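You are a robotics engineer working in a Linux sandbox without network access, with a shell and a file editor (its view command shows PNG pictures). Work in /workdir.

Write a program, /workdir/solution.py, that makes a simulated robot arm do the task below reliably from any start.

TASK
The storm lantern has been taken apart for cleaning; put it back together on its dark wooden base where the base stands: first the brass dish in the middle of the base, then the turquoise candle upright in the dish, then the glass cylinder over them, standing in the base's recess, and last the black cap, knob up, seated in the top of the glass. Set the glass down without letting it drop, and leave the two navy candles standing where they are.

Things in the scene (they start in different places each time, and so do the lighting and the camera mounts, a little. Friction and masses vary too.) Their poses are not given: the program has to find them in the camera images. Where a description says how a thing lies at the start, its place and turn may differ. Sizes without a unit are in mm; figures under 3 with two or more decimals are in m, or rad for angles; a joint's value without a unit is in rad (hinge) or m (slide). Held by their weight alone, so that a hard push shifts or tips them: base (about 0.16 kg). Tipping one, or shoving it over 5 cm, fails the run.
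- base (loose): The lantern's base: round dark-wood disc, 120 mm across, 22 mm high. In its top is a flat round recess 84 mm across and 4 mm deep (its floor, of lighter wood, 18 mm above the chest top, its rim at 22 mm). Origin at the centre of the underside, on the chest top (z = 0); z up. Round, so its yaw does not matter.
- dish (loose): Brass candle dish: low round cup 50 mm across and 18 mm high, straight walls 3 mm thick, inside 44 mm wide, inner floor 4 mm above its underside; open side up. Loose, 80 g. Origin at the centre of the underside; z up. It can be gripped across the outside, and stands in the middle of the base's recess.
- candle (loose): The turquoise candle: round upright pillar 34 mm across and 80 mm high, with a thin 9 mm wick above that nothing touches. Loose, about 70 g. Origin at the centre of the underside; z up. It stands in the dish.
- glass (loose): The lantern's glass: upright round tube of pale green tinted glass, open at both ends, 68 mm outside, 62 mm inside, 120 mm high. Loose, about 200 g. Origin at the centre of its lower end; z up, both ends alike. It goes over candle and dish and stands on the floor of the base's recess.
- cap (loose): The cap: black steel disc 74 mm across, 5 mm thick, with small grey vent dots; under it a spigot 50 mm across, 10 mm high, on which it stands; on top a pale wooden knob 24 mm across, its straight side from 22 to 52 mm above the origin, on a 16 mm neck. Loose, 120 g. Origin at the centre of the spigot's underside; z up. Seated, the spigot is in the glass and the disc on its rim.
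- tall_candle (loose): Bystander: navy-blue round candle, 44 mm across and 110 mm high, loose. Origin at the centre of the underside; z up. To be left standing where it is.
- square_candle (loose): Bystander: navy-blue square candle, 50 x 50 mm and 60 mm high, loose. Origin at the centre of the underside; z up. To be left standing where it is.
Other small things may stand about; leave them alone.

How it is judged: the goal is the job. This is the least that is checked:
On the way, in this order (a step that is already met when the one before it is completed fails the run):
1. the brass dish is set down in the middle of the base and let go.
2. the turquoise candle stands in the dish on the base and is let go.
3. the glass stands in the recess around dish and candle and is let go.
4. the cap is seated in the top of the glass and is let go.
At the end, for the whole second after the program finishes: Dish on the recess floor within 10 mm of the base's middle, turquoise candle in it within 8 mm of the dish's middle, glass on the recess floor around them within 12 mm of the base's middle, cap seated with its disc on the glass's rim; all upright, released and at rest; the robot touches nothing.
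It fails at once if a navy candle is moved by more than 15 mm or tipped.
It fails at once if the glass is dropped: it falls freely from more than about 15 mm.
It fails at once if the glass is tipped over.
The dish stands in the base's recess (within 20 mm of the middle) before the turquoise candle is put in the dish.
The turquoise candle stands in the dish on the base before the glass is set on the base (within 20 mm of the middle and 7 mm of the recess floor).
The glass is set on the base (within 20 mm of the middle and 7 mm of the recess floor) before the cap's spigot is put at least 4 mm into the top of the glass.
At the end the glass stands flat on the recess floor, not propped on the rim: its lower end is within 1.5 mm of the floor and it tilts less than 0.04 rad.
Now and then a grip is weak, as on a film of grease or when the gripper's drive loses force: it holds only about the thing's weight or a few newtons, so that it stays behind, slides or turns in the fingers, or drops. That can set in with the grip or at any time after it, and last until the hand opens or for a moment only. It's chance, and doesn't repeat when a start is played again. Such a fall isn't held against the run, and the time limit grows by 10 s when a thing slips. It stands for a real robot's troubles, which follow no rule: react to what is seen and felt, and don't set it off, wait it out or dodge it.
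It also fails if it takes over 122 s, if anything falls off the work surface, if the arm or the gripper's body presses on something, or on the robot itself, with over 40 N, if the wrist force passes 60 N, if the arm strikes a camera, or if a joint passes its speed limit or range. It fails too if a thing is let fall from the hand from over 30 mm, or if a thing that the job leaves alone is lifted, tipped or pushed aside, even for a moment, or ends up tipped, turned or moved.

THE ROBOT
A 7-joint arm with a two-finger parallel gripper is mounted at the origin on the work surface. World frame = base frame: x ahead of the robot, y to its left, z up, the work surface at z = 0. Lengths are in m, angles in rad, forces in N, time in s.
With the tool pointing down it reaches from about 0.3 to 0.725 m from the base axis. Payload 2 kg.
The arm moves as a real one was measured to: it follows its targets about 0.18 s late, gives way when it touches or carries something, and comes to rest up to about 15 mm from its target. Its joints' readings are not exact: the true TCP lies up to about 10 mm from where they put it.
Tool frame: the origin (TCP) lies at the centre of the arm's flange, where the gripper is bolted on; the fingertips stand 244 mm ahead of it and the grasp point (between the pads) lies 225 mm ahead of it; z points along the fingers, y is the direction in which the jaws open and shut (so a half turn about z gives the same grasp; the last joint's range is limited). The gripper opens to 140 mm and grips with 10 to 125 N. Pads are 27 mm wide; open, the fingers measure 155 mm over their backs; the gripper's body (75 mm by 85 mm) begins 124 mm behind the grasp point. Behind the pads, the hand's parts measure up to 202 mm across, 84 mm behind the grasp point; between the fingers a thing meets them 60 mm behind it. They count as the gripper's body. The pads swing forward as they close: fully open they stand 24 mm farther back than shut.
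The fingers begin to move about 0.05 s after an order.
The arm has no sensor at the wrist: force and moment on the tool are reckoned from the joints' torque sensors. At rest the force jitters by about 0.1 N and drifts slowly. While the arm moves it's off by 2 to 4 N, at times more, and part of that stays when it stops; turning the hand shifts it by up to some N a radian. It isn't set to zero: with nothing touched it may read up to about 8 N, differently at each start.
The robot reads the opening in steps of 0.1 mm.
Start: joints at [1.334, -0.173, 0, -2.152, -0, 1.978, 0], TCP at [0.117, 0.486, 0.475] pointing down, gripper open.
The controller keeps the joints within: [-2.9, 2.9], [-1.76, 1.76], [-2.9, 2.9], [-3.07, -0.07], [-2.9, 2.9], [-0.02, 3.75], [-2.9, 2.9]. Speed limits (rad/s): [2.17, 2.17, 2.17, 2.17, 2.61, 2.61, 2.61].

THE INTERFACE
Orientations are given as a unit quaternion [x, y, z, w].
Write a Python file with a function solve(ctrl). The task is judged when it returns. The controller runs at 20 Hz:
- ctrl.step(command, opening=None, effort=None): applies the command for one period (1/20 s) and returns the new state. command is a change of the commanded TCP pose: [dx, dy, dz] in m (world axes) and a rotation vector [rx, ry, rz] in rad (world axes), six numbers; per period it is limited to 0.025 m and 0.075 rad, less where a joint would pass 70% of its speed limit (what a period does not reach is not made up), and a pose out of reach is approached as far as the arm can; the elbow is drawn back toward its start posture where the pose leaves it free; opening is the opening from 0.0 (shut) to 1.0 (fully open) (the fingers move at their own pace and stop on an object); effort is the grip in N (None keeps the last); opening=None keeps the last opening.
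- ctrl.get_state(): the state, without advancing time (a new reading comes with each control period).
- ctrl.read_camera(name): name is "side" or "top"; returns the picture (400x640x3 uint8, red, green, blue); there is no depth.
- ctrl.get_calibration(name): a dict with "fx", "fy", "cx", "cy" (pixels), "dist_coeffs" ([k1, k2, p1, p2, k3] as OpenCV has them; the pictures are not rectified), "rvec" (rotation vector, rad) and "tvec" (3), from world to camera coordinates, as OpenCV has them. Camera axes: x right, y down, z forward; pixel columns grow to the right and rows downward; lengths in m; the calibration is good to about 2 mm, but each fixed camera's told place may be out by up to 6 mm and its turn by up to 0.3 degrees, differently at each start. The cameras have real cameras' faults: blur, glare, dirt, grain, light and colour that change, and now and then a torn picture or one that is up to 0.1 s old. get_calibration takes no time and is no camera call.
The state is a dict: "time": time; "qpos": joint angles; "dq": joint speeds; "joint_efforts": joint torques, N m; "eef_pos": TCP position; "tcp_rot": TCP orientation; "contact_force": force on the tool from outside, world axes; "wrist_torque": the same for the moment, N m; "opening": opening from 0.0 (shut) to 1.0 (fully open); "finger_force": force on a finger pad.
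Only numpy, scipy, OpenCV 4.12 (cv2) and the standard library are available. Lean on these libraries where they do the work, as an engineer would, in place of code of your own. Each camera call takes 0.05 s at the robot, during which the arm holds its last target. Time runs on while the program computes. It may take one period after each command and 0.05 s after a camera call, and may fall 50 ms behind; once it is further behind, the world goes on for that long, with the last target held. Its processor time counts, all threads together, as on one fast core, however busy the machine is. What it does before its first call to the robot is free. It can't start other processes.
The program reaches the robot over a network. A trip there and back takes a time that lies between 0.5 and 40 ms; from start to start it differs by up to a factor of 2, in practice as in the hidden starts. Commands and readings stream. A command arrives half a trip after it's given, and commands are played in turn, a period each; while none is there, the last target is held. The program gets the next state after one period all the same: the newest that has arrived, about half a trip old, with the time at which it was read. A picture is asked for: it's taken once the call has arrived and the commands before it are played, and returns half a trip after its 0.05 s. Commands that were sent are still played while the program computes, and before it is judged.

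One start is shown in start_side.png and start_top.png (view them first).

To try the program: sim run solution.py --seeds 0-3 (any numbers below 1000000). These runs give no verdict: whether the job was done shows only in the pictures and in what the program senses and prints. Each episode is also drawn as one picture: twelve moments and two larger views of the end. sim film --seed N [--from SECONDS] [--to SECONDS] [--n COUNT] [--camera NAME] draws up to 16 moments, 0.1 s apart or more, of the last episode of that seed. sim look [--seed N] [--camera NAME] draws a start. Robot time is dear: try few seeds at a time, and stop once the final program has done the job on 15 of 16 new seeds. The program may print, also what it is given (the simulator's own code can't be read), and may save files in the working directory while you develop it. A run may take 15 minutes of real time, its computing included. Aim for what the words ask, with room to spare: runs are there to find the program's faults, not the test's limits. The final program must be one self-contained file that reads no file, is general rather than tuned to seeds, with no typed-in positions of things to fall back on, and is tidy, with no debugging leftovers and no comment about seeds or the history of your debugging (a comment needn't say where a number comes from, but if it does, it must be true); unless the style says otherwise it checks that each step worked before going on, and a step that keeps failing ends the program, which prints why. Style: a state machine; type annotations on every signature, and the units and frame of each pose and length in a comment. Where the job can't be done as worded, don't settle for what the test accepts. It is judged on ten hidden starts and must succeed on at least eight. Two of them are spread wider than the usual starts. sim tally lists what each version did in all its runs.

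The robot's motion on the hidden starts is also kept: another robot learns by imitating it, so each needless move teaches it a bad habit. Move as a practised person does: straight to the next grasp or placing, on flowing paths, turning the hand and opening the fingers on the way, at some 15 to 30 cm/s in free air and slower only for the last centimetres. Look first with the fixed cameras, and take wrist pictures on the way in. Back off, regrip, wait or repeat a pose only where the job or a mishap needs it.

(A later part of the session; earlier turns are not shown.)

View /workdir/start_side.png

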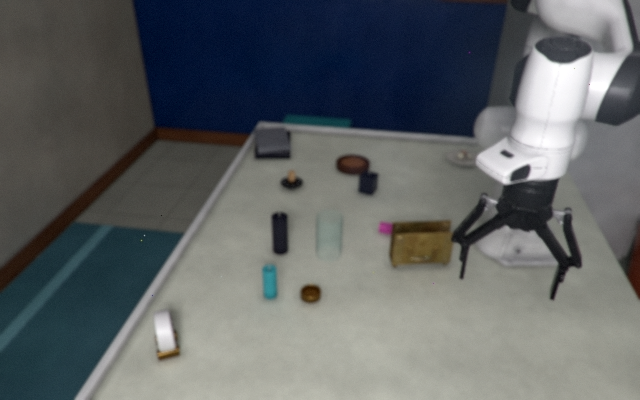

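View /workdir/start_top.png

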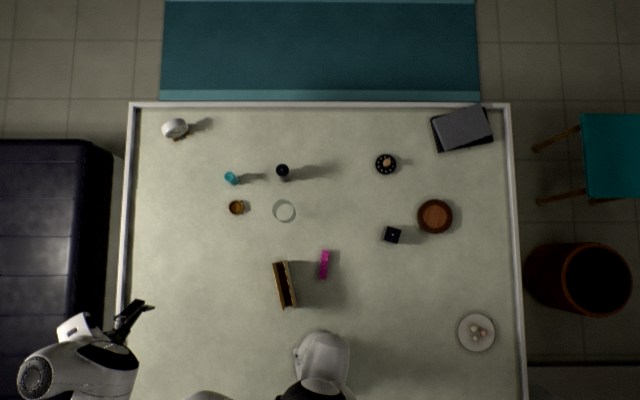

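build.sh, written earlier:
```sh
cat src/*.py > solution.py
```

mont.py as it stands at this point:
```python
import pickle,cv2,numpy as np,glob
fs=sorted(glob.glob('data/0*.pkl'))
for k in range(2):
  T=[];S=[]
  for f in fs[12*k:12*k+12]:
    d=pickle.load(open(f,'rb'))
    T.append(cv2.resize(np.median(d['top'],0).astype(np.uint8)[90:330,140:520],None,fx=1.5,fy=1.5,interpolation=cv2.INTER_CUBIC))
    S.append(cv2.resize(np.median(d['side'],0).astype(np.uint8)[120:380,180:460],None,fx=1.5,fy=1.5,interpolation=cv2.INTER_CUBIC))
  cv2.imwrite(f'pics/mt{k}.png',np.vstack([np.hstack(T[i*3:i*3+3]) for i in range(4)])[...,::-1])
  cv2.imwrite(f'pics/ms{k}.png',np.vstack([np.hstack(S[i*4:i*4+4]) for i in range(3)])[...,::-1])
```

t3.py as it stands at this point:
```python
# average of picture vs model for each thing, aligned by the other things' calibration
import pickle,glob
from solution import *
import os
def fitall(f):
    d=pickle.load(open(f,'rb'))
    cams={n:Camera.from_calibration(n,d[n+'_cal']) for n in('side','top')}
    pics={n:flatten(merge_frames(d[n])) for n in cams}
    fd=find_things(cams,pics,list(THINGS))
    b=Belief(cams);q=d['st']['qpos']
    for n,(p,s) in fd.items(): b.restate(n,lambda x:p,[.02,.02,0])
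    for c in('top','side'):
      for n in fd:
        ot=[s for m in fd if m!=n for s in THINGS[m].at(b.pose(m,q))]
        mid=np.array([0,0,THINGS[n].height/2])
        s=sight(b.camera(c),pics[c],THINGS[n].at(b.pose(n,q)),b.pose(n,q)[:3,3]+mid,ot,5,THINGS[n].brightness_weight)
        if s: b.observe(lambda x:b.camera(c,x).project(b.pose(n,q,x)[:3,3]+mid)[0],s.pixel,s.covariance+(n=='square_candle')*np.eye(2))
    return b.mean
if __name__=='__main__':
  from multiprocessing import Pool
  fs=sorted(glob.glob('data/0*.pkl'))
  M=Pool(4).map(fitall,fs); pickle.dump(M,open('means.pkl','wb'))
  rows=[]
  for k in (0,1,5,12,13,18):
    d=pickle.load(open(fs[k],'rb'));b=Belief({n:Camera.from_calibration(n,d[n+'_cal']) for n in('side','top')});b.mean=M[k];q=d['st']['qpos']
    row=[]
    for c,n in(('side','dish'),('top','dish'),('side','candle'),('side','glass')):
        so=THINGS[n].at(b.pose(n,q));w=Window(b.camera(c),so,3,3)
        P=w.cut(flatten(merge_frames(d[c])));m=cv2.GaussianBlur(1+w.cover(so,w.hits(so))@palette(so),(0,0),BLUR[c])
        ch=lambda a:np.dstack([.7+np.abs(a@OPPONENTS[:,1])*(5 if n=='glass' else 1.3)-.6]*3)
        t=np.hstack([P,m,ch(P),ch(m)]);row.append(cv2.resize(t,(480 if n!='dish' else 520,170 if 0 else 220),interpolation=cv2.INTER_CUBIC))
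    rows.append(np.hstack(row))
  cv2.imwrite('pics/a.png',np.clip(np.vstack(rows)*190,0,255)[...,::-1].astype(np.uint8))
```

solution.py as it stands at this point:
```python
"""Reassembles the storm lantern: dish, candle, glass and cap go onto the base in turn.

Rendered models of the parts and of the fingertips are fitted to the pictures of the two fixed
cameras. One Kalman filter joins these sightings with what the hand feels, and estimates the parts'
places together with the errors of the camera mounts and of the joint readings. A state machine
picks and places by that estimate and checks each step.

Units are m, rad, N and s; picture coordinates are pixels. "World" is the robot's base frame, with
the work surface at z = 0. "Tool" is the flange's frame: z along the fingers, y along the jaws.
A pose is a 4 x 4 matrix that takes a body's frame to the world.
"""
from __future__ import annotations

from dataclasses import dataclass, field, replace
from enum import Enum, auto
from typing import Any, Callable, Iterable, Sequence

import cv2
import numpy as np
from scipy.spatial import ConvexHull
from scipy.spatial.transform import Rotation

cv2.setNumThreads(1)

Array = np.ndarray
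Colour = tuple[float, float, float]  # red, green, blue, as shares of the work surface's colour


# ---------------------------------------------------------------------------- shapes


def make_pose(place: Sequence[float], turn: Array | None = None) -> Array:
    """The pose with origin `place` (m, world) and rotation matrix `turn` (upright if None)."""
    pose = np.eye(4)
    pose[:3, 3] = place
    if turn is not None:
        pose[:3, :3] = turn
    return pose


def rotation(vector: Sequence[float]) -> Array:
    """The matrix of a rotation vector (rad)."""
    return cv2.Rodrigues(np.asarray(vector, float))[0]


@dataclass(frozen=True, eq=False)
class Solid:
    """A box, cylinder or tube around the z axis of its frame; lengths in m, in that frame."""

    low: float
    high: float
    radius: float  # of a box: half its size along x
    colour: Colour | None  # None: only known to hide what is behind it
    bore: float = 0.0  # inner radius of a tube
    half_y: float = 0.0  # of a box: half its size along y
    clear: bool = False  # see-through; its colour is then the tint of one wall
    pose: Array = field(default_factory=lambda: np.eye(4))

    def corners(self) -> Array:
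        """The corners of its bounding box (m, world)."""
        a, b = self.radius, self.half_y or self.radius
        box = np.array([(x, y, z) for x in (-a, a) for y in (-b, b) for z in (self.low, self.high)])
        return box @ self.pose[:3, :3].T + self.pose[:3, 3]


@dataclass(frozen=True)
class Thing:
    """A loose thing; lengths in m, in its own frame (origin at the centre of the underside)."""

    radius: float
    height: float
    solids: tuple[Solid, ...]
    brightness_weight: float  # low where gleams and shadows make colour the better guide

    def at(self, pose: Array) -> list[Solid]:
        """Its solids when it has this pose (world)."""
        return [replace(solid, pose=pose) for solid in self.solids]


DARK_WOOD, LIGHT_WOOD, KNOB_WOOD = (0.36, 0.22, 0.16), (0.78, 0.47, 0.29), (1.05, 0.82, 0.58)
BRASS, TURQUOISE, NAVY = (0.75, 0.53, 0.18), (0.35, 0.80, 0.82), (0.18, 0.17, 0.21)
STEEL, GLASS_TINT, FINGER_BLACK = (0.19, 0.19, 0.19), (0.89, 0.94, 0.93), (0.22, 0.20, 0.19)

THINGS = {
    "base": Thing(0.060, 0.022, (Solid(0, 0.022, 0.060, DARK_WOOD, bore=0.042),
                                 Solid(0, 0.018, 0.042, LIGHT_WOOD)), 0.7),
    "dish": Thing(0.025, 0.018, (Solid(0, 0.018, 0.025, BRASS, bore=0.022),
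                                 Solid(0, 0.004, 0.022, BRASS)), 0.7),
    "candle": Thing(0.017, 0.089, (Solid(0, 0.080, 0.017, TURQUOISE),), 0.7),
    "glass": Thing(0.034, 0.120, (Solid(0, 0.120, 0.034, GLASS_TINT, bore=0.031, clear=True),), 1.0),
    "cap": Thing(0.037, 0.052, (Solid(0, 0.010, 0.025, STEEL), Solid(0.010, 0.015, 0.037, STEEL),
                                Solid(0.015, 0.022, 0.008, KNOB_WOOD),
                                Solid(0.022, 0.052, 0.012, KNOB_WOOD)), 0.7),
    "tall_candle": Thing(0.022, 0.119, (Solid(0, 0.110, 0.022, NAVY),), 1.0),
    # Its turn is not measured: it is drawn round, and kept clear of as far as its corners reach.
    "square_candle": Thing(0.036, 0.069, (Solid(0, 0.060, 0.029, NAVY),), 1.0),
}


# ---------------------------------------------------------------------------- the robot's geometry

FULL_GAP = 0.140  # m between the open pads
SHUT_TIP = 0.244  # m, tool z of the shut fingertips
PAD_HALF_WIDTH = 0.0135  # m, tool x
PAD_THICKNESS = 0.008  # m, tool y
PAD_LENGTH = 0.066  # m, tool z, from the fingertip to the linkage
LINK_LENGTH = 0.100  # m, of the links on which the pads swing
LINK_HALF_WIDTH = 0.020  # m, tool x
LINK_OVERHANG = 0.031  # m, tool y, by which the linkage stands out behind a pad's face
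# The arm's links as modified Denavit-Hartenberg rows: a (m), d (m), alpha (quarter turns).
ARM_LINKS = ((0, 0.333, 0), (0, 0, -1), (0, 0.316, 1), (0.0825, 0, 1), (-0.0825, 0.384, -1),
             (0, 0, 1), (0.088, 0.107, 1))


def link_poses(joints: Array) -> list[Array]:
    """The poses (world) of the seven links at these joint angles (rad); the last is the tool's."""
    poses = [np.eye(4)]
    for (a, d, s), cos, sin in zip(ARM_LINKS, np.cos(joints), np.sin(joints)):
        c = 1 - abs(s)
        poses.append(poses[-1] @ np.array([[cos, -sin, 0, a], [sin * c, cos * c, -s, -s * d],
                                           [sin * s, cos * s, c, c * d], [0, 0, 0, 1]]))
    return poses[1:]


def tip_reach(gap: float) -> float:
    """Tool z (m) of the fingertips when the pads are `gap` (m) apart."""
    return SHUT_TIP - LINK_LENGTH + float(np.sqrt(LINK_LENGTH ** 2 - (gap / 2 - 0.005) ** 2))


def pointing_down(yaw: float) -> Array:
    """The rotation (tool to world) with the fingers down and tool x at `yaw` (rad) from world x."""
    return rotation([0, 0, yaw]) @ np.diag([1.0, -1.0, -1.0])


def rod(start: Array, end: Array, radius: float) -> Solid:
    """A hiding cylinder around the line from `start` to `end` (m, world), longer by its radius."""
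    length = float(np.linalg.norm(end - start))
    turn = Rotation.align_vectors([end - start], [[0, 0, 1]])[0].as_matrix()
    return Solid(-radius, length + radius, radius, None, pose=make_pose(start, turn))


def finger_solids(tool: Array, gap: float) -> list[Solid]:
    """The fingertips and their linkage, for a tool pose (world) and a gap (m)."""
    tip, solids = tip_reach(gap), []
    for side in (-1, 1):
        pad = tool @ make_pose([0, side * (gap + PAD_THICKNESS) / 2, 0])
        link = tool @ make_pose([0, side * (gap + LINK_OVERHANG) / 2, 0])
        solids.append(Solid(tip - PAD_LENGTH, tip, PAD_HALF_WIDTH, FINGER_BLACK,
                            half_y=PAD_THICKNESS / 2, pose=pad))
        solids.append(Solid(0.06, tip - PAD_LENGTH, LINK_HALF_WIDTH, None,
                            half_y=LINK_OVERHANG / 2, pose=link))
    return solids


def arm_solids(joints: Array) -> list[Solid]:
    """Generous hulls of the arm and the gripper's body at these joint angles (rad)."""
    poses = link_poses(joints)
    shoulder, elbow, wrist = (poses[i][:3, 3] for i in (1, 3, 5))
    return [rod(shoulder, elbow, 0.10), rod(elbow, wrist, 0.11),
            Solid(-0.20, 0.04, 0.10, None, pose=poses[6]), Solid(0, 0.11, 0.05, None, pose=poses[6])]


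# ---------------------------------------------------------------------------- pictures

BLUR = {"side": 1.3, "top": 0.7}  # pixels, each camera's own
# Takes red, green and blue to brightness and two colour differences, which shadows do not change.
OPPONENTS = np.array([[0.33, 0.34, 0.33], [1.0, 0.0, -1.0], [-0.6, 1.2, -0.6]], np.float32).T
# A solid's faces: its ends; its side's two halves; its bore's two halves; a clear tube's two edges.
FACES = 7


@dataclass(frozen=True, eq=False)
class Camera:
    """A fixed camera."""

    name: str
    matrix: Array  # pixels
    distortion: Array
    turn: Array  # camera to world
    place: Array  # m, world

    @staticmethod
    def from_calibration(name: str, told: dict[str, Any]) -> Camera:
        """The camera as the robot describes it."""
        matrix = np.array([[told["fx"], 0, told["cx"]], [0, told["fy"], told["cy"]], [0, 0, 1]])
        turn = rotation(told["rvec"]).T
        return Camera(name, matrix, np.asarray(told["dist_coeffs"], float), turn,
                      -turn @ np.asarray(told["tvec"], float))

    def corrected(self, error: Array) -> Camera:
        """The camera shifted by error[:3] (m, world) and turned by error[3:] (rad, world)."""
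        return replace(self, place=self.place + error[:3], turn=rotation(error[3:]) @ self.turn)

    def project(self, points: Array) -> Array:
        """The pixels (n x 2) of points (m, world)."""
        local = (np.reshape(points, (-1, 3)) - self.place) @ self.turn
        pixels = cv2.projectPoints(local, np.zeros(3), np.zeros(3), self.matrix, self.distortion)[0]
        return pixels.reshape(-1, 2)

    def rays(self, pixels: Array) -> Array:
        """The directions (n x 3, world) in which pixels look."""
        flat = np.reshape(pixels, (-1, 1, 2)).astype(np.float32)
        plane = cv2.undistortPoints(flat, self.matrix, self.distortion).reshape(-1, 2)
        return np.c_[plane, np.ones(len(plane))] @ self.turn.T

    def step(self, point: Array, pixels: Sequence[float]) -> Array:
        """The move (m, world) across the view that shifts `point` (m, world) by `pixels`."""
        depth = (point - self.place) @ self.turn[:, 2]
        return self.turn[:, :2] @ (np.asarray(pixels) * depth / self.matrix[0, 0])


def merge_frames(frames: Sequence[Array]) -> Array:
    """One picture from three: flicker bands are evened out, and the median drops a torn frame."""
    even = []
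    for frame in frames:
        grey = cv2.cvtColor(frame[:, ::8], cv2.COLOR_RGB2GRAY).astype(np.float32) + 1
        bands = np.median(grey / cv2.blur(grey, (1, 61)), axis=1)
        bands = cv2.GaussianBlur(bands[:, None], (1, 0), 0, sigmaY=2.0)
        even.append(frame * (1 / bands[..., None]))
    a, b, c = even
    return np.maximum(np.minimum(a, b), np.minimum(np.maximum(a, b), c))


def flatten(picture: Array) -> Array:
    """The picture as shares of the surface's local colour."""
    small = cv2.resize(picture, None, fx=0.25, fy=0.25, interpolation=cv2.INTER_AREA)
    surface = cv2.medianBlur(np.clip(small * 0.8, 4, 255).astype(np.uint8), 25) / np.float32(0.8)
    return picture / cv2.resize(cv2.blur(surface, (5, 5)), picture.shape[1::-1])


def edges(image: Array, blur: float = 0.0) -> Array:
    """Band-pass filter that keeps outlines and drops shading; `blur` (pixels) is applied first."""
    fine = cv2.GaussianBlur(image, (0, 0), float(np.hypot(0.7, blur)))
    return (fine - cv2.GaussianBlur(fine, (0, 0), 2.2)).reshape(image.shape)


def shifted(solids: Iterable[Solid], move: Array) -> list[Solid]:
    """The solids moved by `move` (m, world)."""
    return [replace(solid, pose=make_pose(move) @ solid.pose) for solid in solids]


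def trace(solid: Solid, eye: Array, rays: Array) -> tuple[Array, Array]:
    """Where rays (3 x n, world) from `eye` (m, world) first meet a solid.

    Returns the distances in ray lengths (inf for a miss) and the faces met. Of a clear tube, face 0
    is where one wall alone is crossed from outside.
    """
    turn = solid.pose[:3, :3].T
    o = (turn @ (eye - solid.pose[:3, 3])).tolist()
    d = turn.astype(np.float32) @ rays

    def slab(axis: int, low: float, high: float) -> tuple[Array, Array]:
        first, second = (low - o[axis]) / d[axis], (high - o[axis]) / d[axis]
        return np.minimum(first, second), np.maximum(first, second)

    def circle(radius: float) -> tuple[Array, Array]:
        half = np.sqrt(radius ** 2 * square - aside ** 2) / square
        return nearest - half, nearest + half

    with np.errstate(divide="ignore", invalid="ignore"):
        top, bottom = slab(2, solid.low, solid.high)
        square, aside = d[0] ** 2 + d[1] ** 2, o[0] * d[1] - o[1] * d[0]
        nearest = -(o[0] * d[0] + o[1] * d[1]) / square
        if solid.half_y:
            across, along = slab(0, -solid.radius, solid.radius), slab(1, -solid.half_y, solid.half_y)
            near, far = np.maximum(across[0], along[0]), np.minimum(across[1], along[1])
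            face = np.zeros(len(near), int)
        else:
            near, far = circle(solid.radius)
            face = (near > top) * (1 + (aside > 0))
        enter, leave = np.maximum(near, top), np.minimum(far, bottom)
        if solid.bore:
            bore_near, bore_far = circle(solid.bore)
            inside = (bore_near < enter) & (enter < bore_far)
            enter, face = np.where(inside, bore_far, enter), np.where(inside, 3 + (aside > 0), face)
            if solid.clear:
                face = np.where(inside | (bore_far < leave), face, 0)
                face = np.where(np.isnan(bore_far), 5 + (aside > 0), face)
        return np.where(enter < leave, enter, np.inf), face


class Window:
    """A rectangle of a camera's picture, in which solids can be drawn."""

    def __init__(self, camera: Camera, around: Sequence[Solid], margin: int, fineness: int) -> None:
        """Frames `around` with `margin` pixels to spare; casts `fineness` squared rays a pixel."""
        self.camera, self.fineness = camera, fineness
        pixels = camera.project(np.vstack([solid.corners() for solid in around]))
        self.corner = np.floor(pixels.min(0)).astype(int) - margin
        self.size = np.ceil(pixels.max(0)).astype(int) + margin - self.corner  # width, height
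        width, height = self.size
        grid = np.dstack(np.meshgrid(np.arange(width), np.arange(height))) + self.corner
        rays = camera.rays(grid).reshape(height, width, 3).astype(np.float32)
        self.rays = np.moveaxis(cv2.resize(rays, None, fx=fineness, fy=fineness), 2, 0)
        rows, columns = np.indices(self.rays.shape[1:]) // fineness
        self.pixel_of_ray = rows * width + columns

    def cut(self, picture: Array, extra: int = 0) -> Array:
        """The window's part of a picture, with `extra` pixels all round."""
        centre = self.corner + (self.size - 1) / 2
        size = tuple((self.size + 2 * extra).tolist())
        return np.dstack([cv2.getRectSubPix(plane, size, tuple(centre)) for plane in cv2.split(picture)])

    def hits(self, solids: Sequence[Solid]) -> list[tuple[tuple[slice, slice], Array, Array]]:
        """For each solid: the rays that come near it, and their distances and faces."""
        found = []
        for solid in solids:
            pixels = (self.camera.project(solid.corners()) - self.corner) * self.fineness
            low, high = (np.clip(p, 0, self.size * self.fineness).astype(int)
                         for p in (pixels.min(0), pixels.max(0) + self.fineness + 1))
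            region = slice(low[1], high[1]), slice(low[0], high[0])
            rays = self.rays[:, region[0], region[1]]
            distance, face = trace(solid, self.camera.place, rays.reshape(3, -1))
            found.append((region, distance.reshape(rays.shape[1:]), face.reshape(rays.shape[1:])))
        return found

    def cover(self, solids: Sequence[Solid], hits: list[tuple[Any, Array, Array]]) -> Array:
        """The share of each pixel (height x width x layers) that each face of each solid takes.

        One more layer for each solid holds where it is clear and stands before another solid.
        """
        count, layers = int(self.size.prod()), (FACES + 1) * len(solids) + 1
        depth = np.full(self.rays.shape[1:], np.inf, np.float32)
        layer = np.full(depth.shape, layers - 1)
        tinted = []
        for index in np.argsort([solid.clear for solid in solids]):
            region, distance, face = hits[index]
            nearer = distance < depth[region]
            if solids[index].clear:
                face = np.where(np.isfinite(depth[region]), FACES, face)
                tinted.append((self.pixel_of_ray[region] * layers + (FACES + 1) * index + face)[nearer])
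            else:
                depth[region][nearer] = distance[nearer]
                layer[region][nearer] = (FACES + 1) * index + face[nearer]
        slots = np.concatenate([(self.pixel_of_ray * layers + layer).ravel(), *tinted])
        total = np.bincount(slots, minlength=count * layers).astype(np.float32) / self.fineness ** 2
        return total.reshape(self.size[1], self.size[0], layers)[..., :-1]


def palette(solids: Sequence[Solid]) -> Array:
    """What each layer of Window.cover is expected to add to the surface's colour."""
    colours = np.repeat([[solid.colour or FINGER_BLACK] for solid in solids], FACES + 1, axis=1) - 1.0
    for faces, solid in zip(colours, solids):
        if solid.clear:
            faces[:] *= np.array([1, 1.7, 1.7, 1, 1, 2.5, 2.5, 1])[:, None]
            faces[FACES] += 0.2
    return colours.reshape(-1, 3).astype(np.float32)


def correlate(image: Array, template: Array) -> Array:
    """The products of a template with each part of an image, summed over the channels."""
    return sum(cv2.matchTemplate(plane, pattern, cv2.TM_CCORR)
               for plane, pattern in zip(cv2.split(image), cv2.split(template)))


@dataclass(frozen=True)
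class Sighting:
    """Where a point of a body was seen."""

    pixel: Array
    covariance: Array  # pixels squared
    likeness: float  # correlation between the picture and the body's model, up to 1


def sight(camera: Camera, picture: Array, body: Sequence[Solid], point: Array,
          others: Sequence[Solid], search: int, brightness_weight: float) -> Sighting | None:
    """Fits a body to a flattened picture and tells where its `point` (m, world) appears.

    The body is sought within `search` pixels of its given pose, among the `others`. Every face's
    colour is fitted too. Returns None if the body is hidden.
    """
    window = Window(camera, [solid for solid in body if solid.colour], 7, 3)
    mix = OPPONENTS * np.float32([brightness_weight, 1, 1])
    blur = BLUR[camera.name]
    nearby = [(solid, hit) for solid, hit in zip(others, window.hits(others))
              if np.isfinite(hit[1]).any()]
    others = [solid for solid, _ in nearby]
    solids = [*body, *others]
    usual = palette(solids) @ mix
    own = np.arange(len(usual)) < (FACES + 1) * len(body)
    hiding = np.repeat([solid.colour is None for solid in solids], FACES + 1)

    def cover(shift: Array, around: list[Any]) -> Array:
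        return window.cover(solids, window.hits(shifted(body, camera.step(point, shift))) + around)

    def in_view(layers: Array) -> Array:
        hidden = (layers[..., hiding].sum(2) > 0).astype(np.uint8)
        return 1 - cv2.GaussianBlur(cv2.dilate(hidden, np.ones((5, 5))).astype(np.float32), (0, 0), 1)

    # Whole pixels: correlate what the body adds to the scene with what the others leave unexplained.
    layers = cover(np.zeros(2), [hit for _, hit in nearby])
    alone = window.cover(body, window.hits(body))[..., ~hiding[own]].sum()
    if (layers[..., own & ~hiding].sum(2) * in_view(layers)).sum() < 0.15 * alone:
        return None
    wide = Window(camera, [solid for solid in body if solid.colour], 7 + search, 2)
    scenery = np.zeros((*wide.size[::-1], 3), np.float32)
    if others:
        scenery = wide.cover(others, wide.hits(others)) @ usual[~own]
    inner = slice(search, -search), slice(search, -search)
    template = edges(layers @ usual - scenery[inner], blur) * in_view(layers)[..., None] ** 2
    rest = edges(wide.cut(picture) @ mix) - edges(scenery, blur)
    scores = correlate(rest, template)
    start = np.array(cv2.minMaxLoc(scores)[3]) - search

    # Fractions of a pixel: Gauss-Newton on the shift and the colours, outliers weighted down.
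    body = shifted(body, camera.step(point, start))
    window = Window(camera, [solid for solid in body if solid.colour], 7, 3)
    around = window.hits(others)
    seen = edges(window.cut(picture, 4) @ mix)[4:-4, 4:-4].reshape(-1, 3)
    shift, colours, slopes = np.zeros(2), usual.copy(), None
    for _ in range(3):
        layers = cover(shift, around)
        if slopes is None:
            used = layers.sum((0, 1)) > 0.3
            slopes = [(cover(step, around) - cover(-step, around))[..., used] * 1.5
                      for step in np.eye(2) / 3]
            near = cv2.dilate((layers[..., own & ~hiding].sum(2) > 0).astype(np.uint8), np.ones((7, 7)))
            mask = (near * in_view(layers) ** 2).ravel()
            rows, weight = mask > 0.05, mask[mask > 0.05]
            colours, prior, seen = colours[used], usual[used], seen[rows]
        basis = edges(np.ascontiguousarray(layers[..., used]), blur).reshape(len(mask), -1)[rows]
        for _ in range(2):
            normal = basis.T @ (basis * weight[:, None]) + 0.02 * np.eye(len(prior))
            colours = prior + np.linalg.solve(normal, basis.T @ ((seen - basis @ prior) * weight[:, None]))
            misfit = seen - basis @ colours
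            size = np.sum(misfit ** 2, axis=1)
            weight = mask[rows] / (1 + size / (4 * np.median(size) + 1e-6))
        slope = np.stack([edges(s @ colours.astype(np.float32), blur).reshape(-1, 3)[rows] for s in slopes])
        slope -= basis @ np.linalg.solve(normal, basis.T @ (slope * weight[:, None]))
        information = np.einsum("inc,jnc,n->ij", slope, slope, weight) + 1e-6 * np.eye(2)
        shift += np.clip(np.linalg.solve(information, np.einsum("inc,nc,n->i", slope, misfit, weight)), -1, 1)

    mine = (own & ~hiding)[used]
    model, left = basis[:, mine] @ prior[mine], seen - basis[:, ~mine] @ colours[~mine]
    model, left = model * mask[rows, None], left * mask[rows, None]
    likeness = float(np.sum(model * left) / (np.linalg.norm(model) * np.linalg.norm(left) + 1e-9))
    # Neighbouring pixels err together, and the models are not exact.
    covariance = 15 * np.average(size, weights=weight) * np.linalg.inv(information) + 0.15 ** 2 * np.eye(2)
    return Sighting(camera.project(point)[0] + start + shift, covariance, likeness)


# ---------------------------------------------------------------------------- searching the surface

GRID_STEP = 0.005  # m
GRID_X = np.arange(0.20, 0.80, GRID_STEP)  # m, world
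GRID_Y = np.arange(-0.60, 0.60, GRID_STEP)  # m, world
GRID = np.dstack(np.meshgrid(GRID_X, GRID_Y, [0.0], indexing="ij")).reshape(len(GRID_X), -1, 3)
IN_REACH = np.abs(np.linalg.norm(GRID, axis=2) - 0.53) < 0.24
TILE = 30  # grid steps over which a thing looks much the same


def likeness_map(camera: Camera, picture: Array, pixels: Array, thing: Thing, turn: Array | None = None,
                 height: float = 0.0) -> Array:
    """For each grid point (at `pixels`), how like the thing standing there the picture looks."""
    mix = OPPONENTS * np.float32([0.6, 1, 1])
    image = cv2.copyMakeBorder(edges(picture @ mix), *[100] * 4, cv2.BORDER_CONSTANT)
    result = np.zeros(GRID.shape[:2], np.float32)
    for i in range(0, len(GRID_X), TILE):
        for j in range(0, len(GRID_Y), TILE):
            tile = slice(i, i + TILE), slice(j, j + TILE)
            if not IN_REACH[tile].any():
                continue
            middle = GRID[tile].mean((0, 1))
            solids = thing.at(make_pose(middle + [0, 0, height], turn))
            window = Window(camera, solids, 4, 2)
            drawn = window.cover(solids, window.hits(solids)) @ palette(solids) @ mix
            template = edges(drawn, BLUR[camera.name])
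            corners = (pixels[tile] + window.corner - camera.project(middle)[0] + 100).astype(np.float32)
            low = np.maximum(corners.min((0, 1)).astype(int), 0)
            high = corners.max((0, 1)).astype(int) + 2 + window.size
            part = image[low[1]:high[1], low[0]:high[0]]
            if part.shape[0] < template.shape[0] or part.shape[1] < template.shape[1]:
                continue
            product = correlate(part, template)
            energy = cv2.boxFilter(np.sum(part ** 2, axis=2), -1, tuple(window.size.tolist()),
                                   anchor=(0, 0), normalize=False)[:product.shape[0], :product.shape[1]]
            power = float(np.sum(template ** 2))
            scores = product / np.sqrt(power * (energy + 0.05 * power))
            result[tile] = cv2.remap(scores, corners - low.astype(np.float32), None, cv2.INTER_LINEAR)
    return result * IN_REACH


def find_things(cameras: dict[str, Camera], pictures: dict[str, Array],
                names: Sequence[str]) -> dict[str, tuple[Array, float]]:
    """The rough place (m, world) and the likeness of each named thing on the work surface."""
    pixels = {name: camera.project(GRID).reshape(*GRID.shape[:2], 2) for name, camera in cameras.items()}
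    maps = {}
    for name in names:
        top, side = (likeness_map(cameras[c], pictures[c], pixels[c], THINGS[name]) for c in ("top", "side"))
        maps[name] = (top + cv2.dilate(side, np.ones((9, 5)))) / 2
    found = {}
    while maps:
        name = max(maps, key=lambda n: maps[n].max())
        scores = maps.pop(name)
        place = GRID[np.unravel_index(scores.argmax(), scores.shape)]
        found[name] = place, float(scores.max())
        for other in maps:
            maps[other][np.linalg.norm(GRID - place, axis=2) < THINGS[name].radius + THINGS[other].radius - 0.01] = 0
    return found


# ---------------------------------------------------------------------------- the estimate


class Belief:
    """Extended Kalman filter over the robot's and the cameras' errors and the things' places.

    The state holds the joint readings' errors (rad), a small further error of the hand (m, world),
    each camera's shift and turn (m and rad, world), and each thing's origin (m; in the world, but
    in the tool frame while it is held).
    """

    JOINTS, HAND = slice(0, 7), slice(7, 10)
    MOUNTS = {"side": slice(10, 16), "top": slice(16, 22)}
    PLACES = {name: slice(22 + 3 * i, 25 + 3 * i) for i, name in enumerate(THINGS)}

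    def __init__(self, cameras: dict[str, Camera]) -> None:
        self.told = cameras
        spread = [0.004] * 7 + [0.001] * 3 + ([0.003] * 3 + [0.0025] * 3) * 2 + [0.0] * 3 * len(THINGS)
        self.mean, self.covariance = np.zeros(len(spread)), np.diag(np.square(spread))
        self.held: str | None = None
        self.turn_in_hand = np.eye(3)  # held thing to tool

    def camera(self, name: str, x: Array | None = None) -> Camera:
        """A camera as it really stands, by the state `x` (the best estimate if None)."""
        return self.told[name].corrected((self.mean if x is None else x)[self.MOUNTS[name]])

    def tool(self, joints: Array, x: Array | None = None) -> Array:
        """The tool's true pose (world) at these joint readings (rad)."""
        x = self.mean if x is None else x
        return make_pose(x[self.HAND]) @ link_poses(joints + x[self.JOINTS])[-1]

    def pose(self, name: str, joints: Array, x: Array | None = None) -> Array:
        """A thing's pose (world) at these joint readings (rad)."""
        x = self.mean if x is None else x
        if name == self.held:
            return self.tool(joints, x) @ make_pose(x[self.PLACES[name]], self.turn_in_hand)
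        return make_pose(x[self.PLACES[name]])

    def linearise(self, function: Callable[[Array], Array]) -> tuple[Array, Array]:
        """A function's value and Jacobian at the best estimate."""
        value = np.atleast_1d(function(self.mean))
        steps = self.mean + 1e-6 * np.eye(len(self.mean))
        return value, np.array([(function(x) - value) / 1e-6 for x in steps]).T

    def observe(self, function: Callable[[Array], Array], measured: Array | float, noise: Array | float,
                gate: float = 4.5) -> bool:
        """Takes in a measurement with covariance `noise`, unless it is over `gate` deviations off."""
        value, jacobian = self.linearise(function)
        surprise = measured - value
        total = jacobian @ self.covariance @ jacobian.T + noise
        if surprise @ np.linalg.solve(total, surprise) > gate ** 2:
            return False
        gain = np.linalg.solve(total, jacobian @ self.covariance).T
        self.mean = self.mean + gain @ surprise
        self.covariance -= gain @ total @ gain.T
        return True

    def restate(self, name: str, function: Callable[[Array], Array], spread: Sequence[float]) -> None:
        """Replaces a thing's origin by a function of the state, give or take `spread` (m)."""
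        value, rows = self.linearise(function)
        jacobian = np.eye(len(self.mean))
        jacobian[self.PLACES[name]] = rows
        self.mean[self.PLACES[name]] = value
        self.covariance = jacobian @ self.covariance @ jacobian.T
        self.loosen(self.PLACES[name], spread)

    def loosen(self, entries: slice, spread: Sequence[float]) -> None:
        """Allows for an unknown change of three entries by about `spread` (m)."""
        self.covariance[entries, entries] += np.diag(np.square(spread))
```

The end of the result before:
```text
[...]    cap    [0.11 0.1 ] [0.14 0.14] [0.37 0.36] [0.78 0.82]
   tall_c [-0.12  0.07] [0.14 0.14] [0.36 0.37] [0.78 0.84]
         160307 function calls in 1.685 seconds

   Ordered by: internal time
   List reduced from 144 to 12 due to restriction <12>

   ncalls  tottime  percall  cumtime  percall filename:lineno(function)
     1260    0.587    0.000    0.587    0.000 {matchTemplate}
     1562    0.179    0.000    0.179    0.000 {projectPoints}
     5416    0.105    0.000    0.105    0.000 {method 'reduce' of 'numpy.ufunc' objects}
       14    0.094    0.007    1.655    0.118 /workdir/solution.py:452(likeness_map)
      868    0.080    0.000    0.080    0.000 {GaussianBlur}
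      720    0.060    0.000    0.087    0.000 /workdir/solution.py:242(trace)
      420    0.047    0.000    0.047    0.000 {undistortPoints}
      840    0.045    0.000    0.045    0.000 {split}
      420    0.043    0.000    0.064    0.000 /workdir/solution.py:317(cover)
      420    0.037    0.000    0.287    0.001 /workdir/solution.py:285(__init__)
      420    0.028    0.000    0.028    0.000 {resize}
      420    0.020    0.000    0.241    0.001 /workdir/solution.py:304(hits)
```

```bash
cd /workdir; cat > t5.py <<'E'
import pickle,glob
from solution import *
fs=sorted(glob.glob('data/0*.pkl'));M=pickle.load(open('means.pkl','rb'))
rows=[]
for c in('side','top'):
  row=[]
  for k in (1,6,9,14,18,21,22,23):
    d=pickle.load(open(fs[k],'rb'));b=Belief({n:Camera.from_calibration(n,d[n+'_cal']) for n in('side','top')});b.mean=M[k];q=d['st']['qpos']
    so=THINGS['glass'].at(b.pose('glass',q));w=Window(b.camera(c),so,3,3)
    P=w.cut(flatten(merge_frames(d[c])));m=cv2.GaussianBlur(1+w.cover(so,w.hits(so))@palette(so),(0,0),BLUR[c])
    row.append(cv2.resize(np.hstack([P,m]),(450,400 if c=='side' else 230),interpolation=cv2.INTER_CUBIC))
  rows+=[np.hstack(row[:4]),np.hstack(row[4:])]
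cv2.imwrite('pics/a.png',np.clip((np.vstack(rows)-.7)*650,0,255)[...,::-1].astype(np.uint8))
E
python3 t5.py
```

View /workdir/pics/a.png

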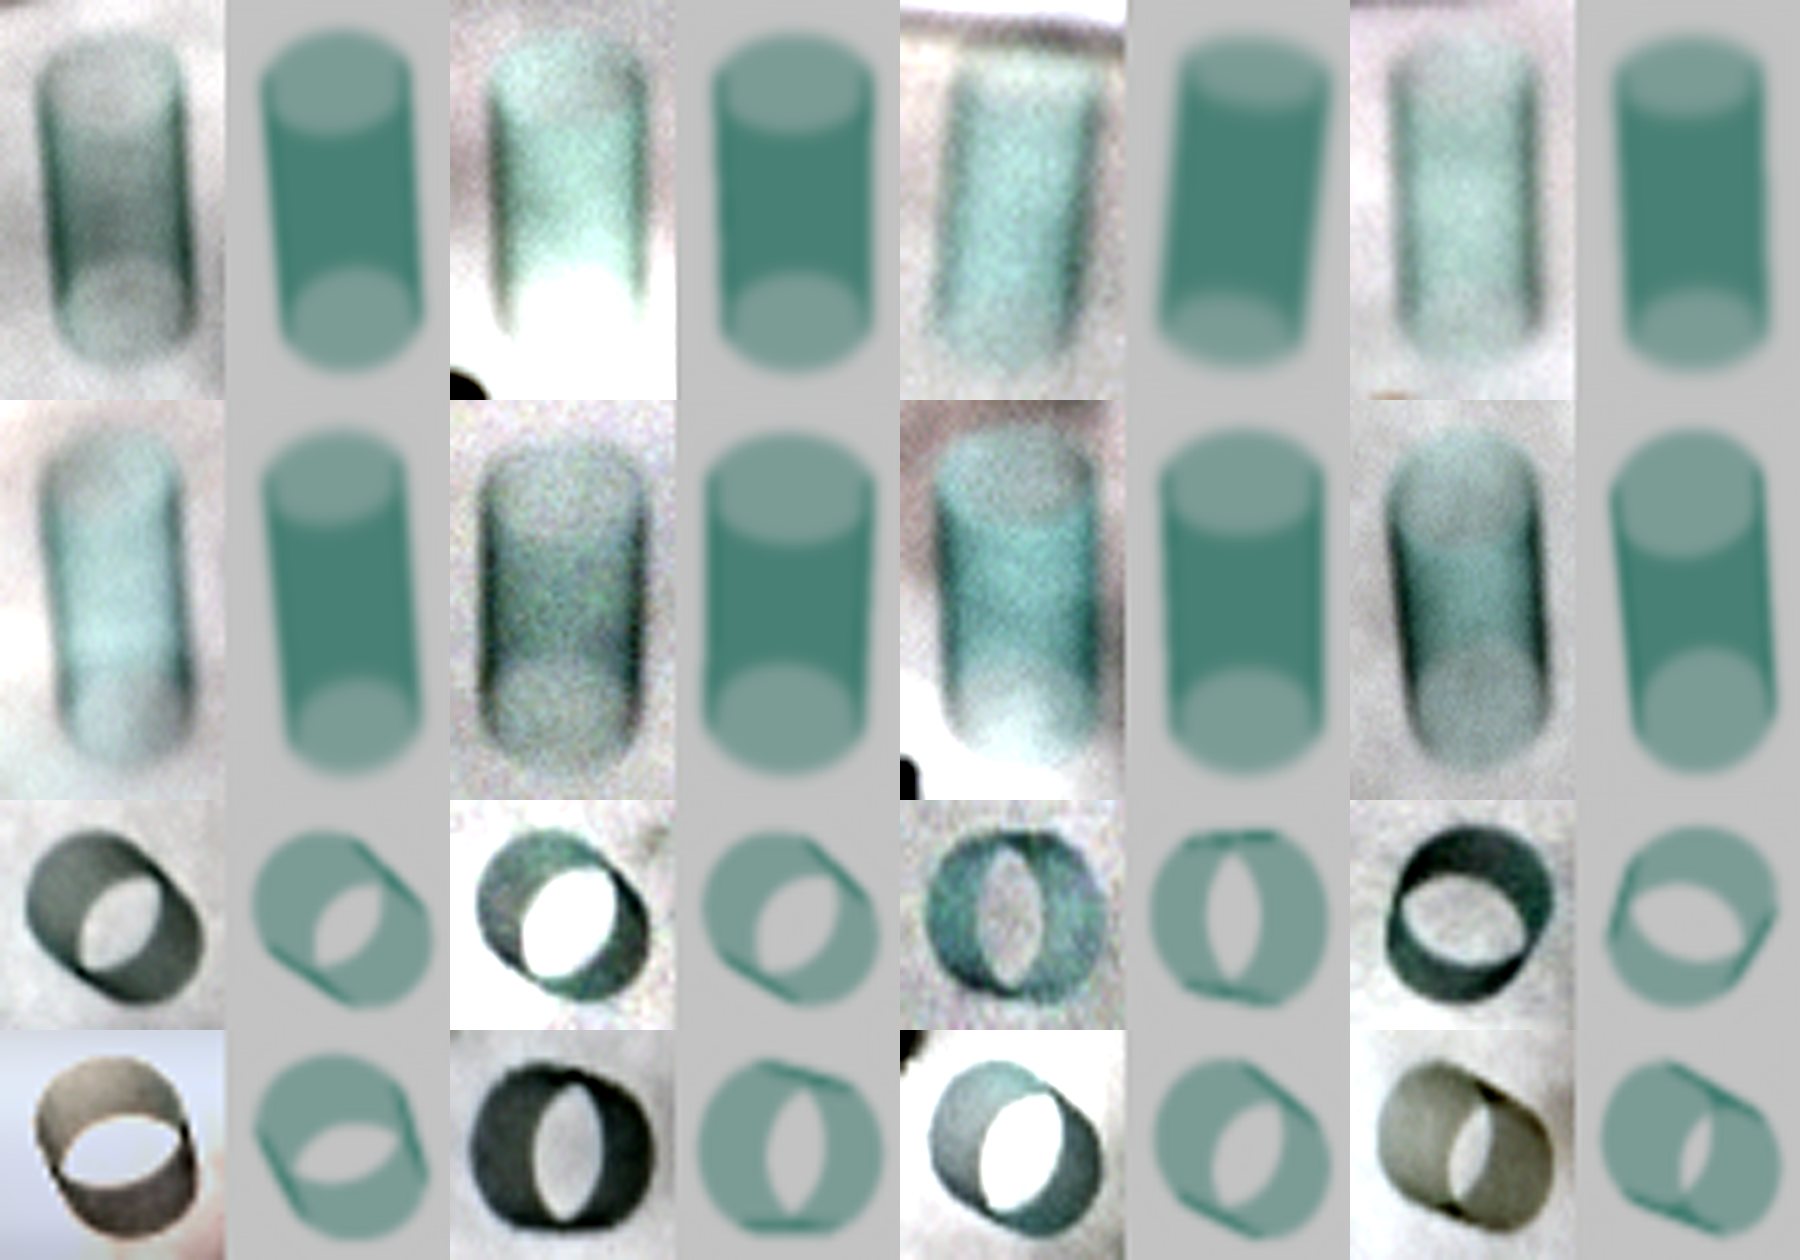

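```bash
cd /workdir; python3 - <<'E'
p='src/b_vision.py';s=open(p).read()
s=s.replace('''# A solid's faces: its ends; its side's two halves; its bore's two halves; a clear tube's two edges.
FACES = 7
''','''FACES = 5  # of a solid: its ends, the two halves of its side and the two halves of its bore
''')
s=s.replace('''    Returns the distances in ray lengths (inf for a miss) and the faces met. Of a clear tube, face 0
    is where one wall alone is crossed from outside.
''','''    Returns the distances in ray lengths (inf for a miss) and the faces met. For a clear tube the
    latter gives way to the number of walls crossed, as it is and weighted by how grazing the ray is.
''')
s=s.replace('''            if solid.clear:
                face = np.where(inside | (bore_far < leave), face, 0)
                face = np.where(np.isnan(bore_far), 5 + (aside > 0), face)
''','')
s=s.replace('''        enter, leave = np.maximum(near, top), np.minimum(far, bottom)
''','''        enter, leave = np.maximum(near, top), np.minimum(far, bottom)
        if solid.clear:
            walls = sum((top < wall) & (wall < bottom) for wall in (near, far))
            facing = (far - near) * square / (2 * solid.radius * np.sqrt(square + d[2] ** 2))
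            return np.where(walls > 0, enter, np.inf), np.stack([walls, walls * (1 - facing) ** 2], 1)
''')
s=s.replace("face.reshape(rays.shape[1:])","face.reshape(rays.shape[1:] + face.shape[1:])")
a=s.index("        One more layer for each solid");b=s.index("def correlate")
s=s[:a]+'''        A clear tube's layers hold its even and its grazing tint: before the surface, then before solids.
        """
        count, layers = int(self.size.prod()), FACES * len(solids) + 1
        depth = np.full(self.rays.shape[1:], np.inf, np.float32)
        layer = np.full(depth.shape, layers - 1)
        total = np.zeros(count * layers, np.float32)
        for index in np.argsort([solid.clear for solid in solids]):
            region, distance, face = hits[index]
            nearer = distance < depth[region]
            if solids[index].clear:
                slot = self.pixel_of_ray[region] * layers + FACES * index + 2 * np.isfinite(depth[region])
                total += np.bincount((slot[nearer, None] + [0, 1]).ravel(), face[nearer].ravel(), len(total))
            else:
                depth[region][nearer] = distance[nearer]
                layer[region][nearer] = FACES * index + face[nearer]
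        total += np.bincount((self.pixel_of_ray * layers + layer).ravel(), minlength=len(total))
        return total.reshape(self.size[1], self.size[0], layers)[..., :-1] / self.fineness ** 2


def palette(solids: Sequence[Solid]) -> Array:
    """What each layer of Window.cover is expected to add to the surface's colour."""
    colours = np.repeat([[solid.colour or FINGER_BLACK] for solid in solids], FACES, axis=1) - 1.0
    for faces, solid in zip(colours, solids):
        if solid.clear:
            faces[1:4] = GLASS_GRAZING, faces[0] + 0.12, (0, 0, 0)
    return colours.reshape(-1, 3).astype(np.float32)


'''+s[b:]
s=s.replace("(FACES + 1) * len(body)","FACES * len(body)").replace("for solid in solids], FACES + 1)","for solid in solids], FACES)")
open(p,'w').write(s)
p='src/a_model.py';s=open(p).read()
s=s.replace("(0.89, 0.94, 0.93), (0.22, 0.20, 0.19)\n","(0.93, 0.985, 0.975), (0.22, 0.20, 0.19)\nGLASS_GRAZING = (-0.2, -0.2, -0.2)  # what a glass wall seen edge-on adds to its tint\n").replace("0.034, GLASS_TINT, bore=0.031, clear=True),), 1.0","0.033, GLASS_TINT, clear=True),), 0.7")
s=s.replace("# see-through; its colour is then the tint of one wall","# a thin see-through tube; its colour is then the tint of one wall")
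open(p,'w').write(s)
E
sh build.sh; export OPENBLAS_NUM_THREADS=1; python3 t4.py "[{},{'w':{'glass':.4}},{'w':{'glass':1}}]"|grep -E 'glass'; for r in 0.0325 0.034; do sed -i -E "s/0\.0[0-9]+, GLASS_TINT/$r, GLASS_TINT/" solution.py;  python3 t4.py "[{}]"|grep glass; done; sh build.sh; python3 t1.py | cut -c1-100
```

```text
   glass  [-0.05 -0.61] [0.3  0.33] [0.87 1.37] [0.87 0.7 ]
{'w': {'glass': 0.4}}
   glass  [-0.02 -0.68] [0.31 0.4 ] [0.89 1.5 ] [0.78 0.65]
{'w': {'glass': 1}}
   glass  [-0.05 -0.61] [0.3  0.33] [0.84 1.32] [0.9  0.72]
   glass  [-0.05 -0.62] [0.28 0.35] [0.86 1.45] [0.85 0.68]
   glass  [ 0.01 -0.65] [0.3  0.27] [0.84 1.2 ] [0.88 0.72]
data/000.pkl 0.04 2.00 0.51 base 0.74/0.87/0.92 dish 0.66/0.63/0.83 cand 0.71/0.69/0.80 glas 0.50/0.
data/001.pkl 0.03 1.51 0.49 base 0.74/0.81/0.82 dish 0.59/0.67/0.72 cand 0.63/0.73/0.74 glas 0.70/0.
data/002.pkl 0.02 1.81 0.60 base 0.67/0.74/0.87 dish 0.74/0.82/0.84 cand 0.71/0.78/0.81 glas 0.46/0.
data/003.pkl 0.03 1.92 0.58 base 0.66/0.77/0.85 dish 0.76/0.75/0.85 cand 0.60/0.62/0.77 glas 0.43/0.
data/004.pkl 0.02 1.90 0.45 base 0.45/0.70/0.69 dish 0.73/0.79/0.84 cand 0.72/0.79/0.74 glas 0.56/0.
data/005.pkl 0.02 1.99 0.59 base 0.55/0.72/0.78 dish 0.65/0.75/0.82 cand 0.74/0.79/0.80 glas 0.49/0.
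data/006.pkl 0.03 1.94 0.43 base 0.75/0.83/0.84 dish 0.74/0.82/0.81 cand 0.75/0.79/0.80 glas 0.62/0.
data/007.pkl 0.02 1.83 0.57 base 0.58/0.77/0.81 dish 0.71/0.81/0.81 cand 0.63/0.68/0.82 glas 0.45/0.
data/008.pkl 0.03 1.82 0.62 base 0.80/0.83/0.86 dish 0.67/0.67/0.77 cand 0.64/0.67/0.81 glas 0.73/0.
data/009.pkl 0.03 1.95 0.44 base 0.62/0.73/0.82 dish 0.60/0.74/0.79 cand 0.71/0.80/0.84 glas 0.50/0.
data/010.pkl 0.02 1.83 0.45 base 0.78/0.86/0.91 dish 0.70/0.74/0.82 cand 0.77/0.81/0.85 glas 0.50/0.
data/011.pkl 0.03 1.72 0.40 base 0.73/0.87/0.88 dish 0.63/0.64/0.81 cand 0.67/0.83/0.83 glas 0.34/0.
data/012.pkl 0.02 1.69 0.51 base 0.79/0.87/0.88 dish 0.63/0.66/0.70 cand 0.64/0.69/0.74 glas 0.62/0.
data/013.pkl 0.03 1.86 0.50 base 0.57/0.70/0.80 dish 0.70/0.77/0.79 cand 0.68/0.73/0.79 glas 0.52/0.
data/014.pkl 0.02 1.78 0.40 base 0.67/0.80/0.84 dish 0.70/0.78/0.81 cand 0.57/0.67/0.77 glas 0.68/0.
data/015.pkl 0.02 1.78 0.50 base 0.75/0.83/0.86 dish 0.59/0.64/0.69 cand 0.64/0.77/0.80 glas 0.49/0.
data/016.pkl 0.03 1.84 0.55 base 0.78/0.82/0.85 dish 0.59/0.62/0.74 cand 0.74/0.81/0.84 glas 0.50/0.
data/017.pkl 0.03 1.97 0.54 base 0.69/0.84/0.83 dish 0.67/0.65/0.83 cand 0.63/0.80/0.78 glas 0.53/0.
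data/018.pkl 0.02 1.80 0.41 base 0.75/0.88/0.90 dish 0.75/0.83/0.83 cand 0.73/0.76/0.79 glas 0.61/0.
data/019.pkl 0.02 1.63 0.42 base 0.70/0.79/0.83 dish 0.70/0.64/0.80 cand 0.64/0.70/0.77 glas 0.57/0.
data/020.pkl 0.02 1.98 0.52 base 0.60/0.70/0.85 dish 0.64/0.64/0.80 cand 0.77/0.81/0.82 glas 0.76/0.
data/021.pkl 0.03 1.95 0.57 base 0.79/0.87/0.87 dish 0.64/0.76/0.75 cand 0.52/0.62/0.74 glas 0.69/0.
data/022.pkl 0.02 1.87 0.53 base 0.79/0.89/0.89 dish 0.76/0.84/0.86 cand 0.66/0.73/0.82 glas 0.58/0.
data/023.pkl 0.02 1.62 0.48 base 0.63/0.78/0.89 dish 0.71/0.79/0.77 cand 0.56/0.62/0.82 glas 0.64/0.
[ 0.32 -0.46  0.  ] [0.7 0.5 0. ] 0.42026777178365693 0.7177220910631081
('top', 'cap') [ 0.03 -0.09] [0.06 0.09] [0.16 0.28] [0.21 0.22]
('top', 'base') [-0.01 -0.02] [0.08 0.07] [0.27 0.14] [0.19 0.19]
('top', 'candle') [-0.01  0.04] [0.07 0.1 ] [0.17 0.22] [0.27 0.25]
('top', 'dish') [ 0.02 -0.03] [0.17 0.12] [0.54 0.47] [0.29 0.28]
('top', 'square_candle') [0.24 0.14] [0.3  0.31] [0.91 0.89] [0.32 0.31]
('top', 'tall_candle') [0.07 0.06] [0.06 0.1 ] [0.17 0.31] [0.2 0.2]
('top', 'glass') [-0.08  0.02] [0.07 0.08] [0.29 0.26] [0.18 0.17]
('side', 'cap') [0.07 0.1 ] [0.07 0.1 ] [0.24 0.28] [0.21 0.23]
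('side', 'base') [ 0.03 -0.01] [0.08 0.09] [0.19 0.23] [0.2  0.19]
('side', 'candle') [-0.04 -0.04] [0.08 0.22] [0.22 0.51] [0.26 0.35]
('side', 'dish') [0.01 0.02] [0.08 0.12] [0.22 0.29] [0.27 0.26]
('side', 'square_candle') [-0.13  0.22] [0.25 0.32] [0.67 0.78] [0.28 0.29]
('side', 'tall_candle') [-0.06  0.12] [0.09 0.16] [0.26 0.68] [0.21 0.26]
('side', 'glass') [-0.01 -0.4 ] [0.05 0.22] [0.1  0.73] [0.18 0.36]
[[ 0.23  0.97  0.    0.12]
 [ 0.97 -0.23  0.    0.49]
 [ 0.   -0.   -1.    0.48]
 [ 0.    0.    0.    1.  ]] [0.12 0.49 0.48] [[ 0.23  0.97  0.  ]
 [ 0.97 -0.23  0.  ]
 [ 0.   -0.   -1.  ]] [ 0.    0.   -0.03]
```

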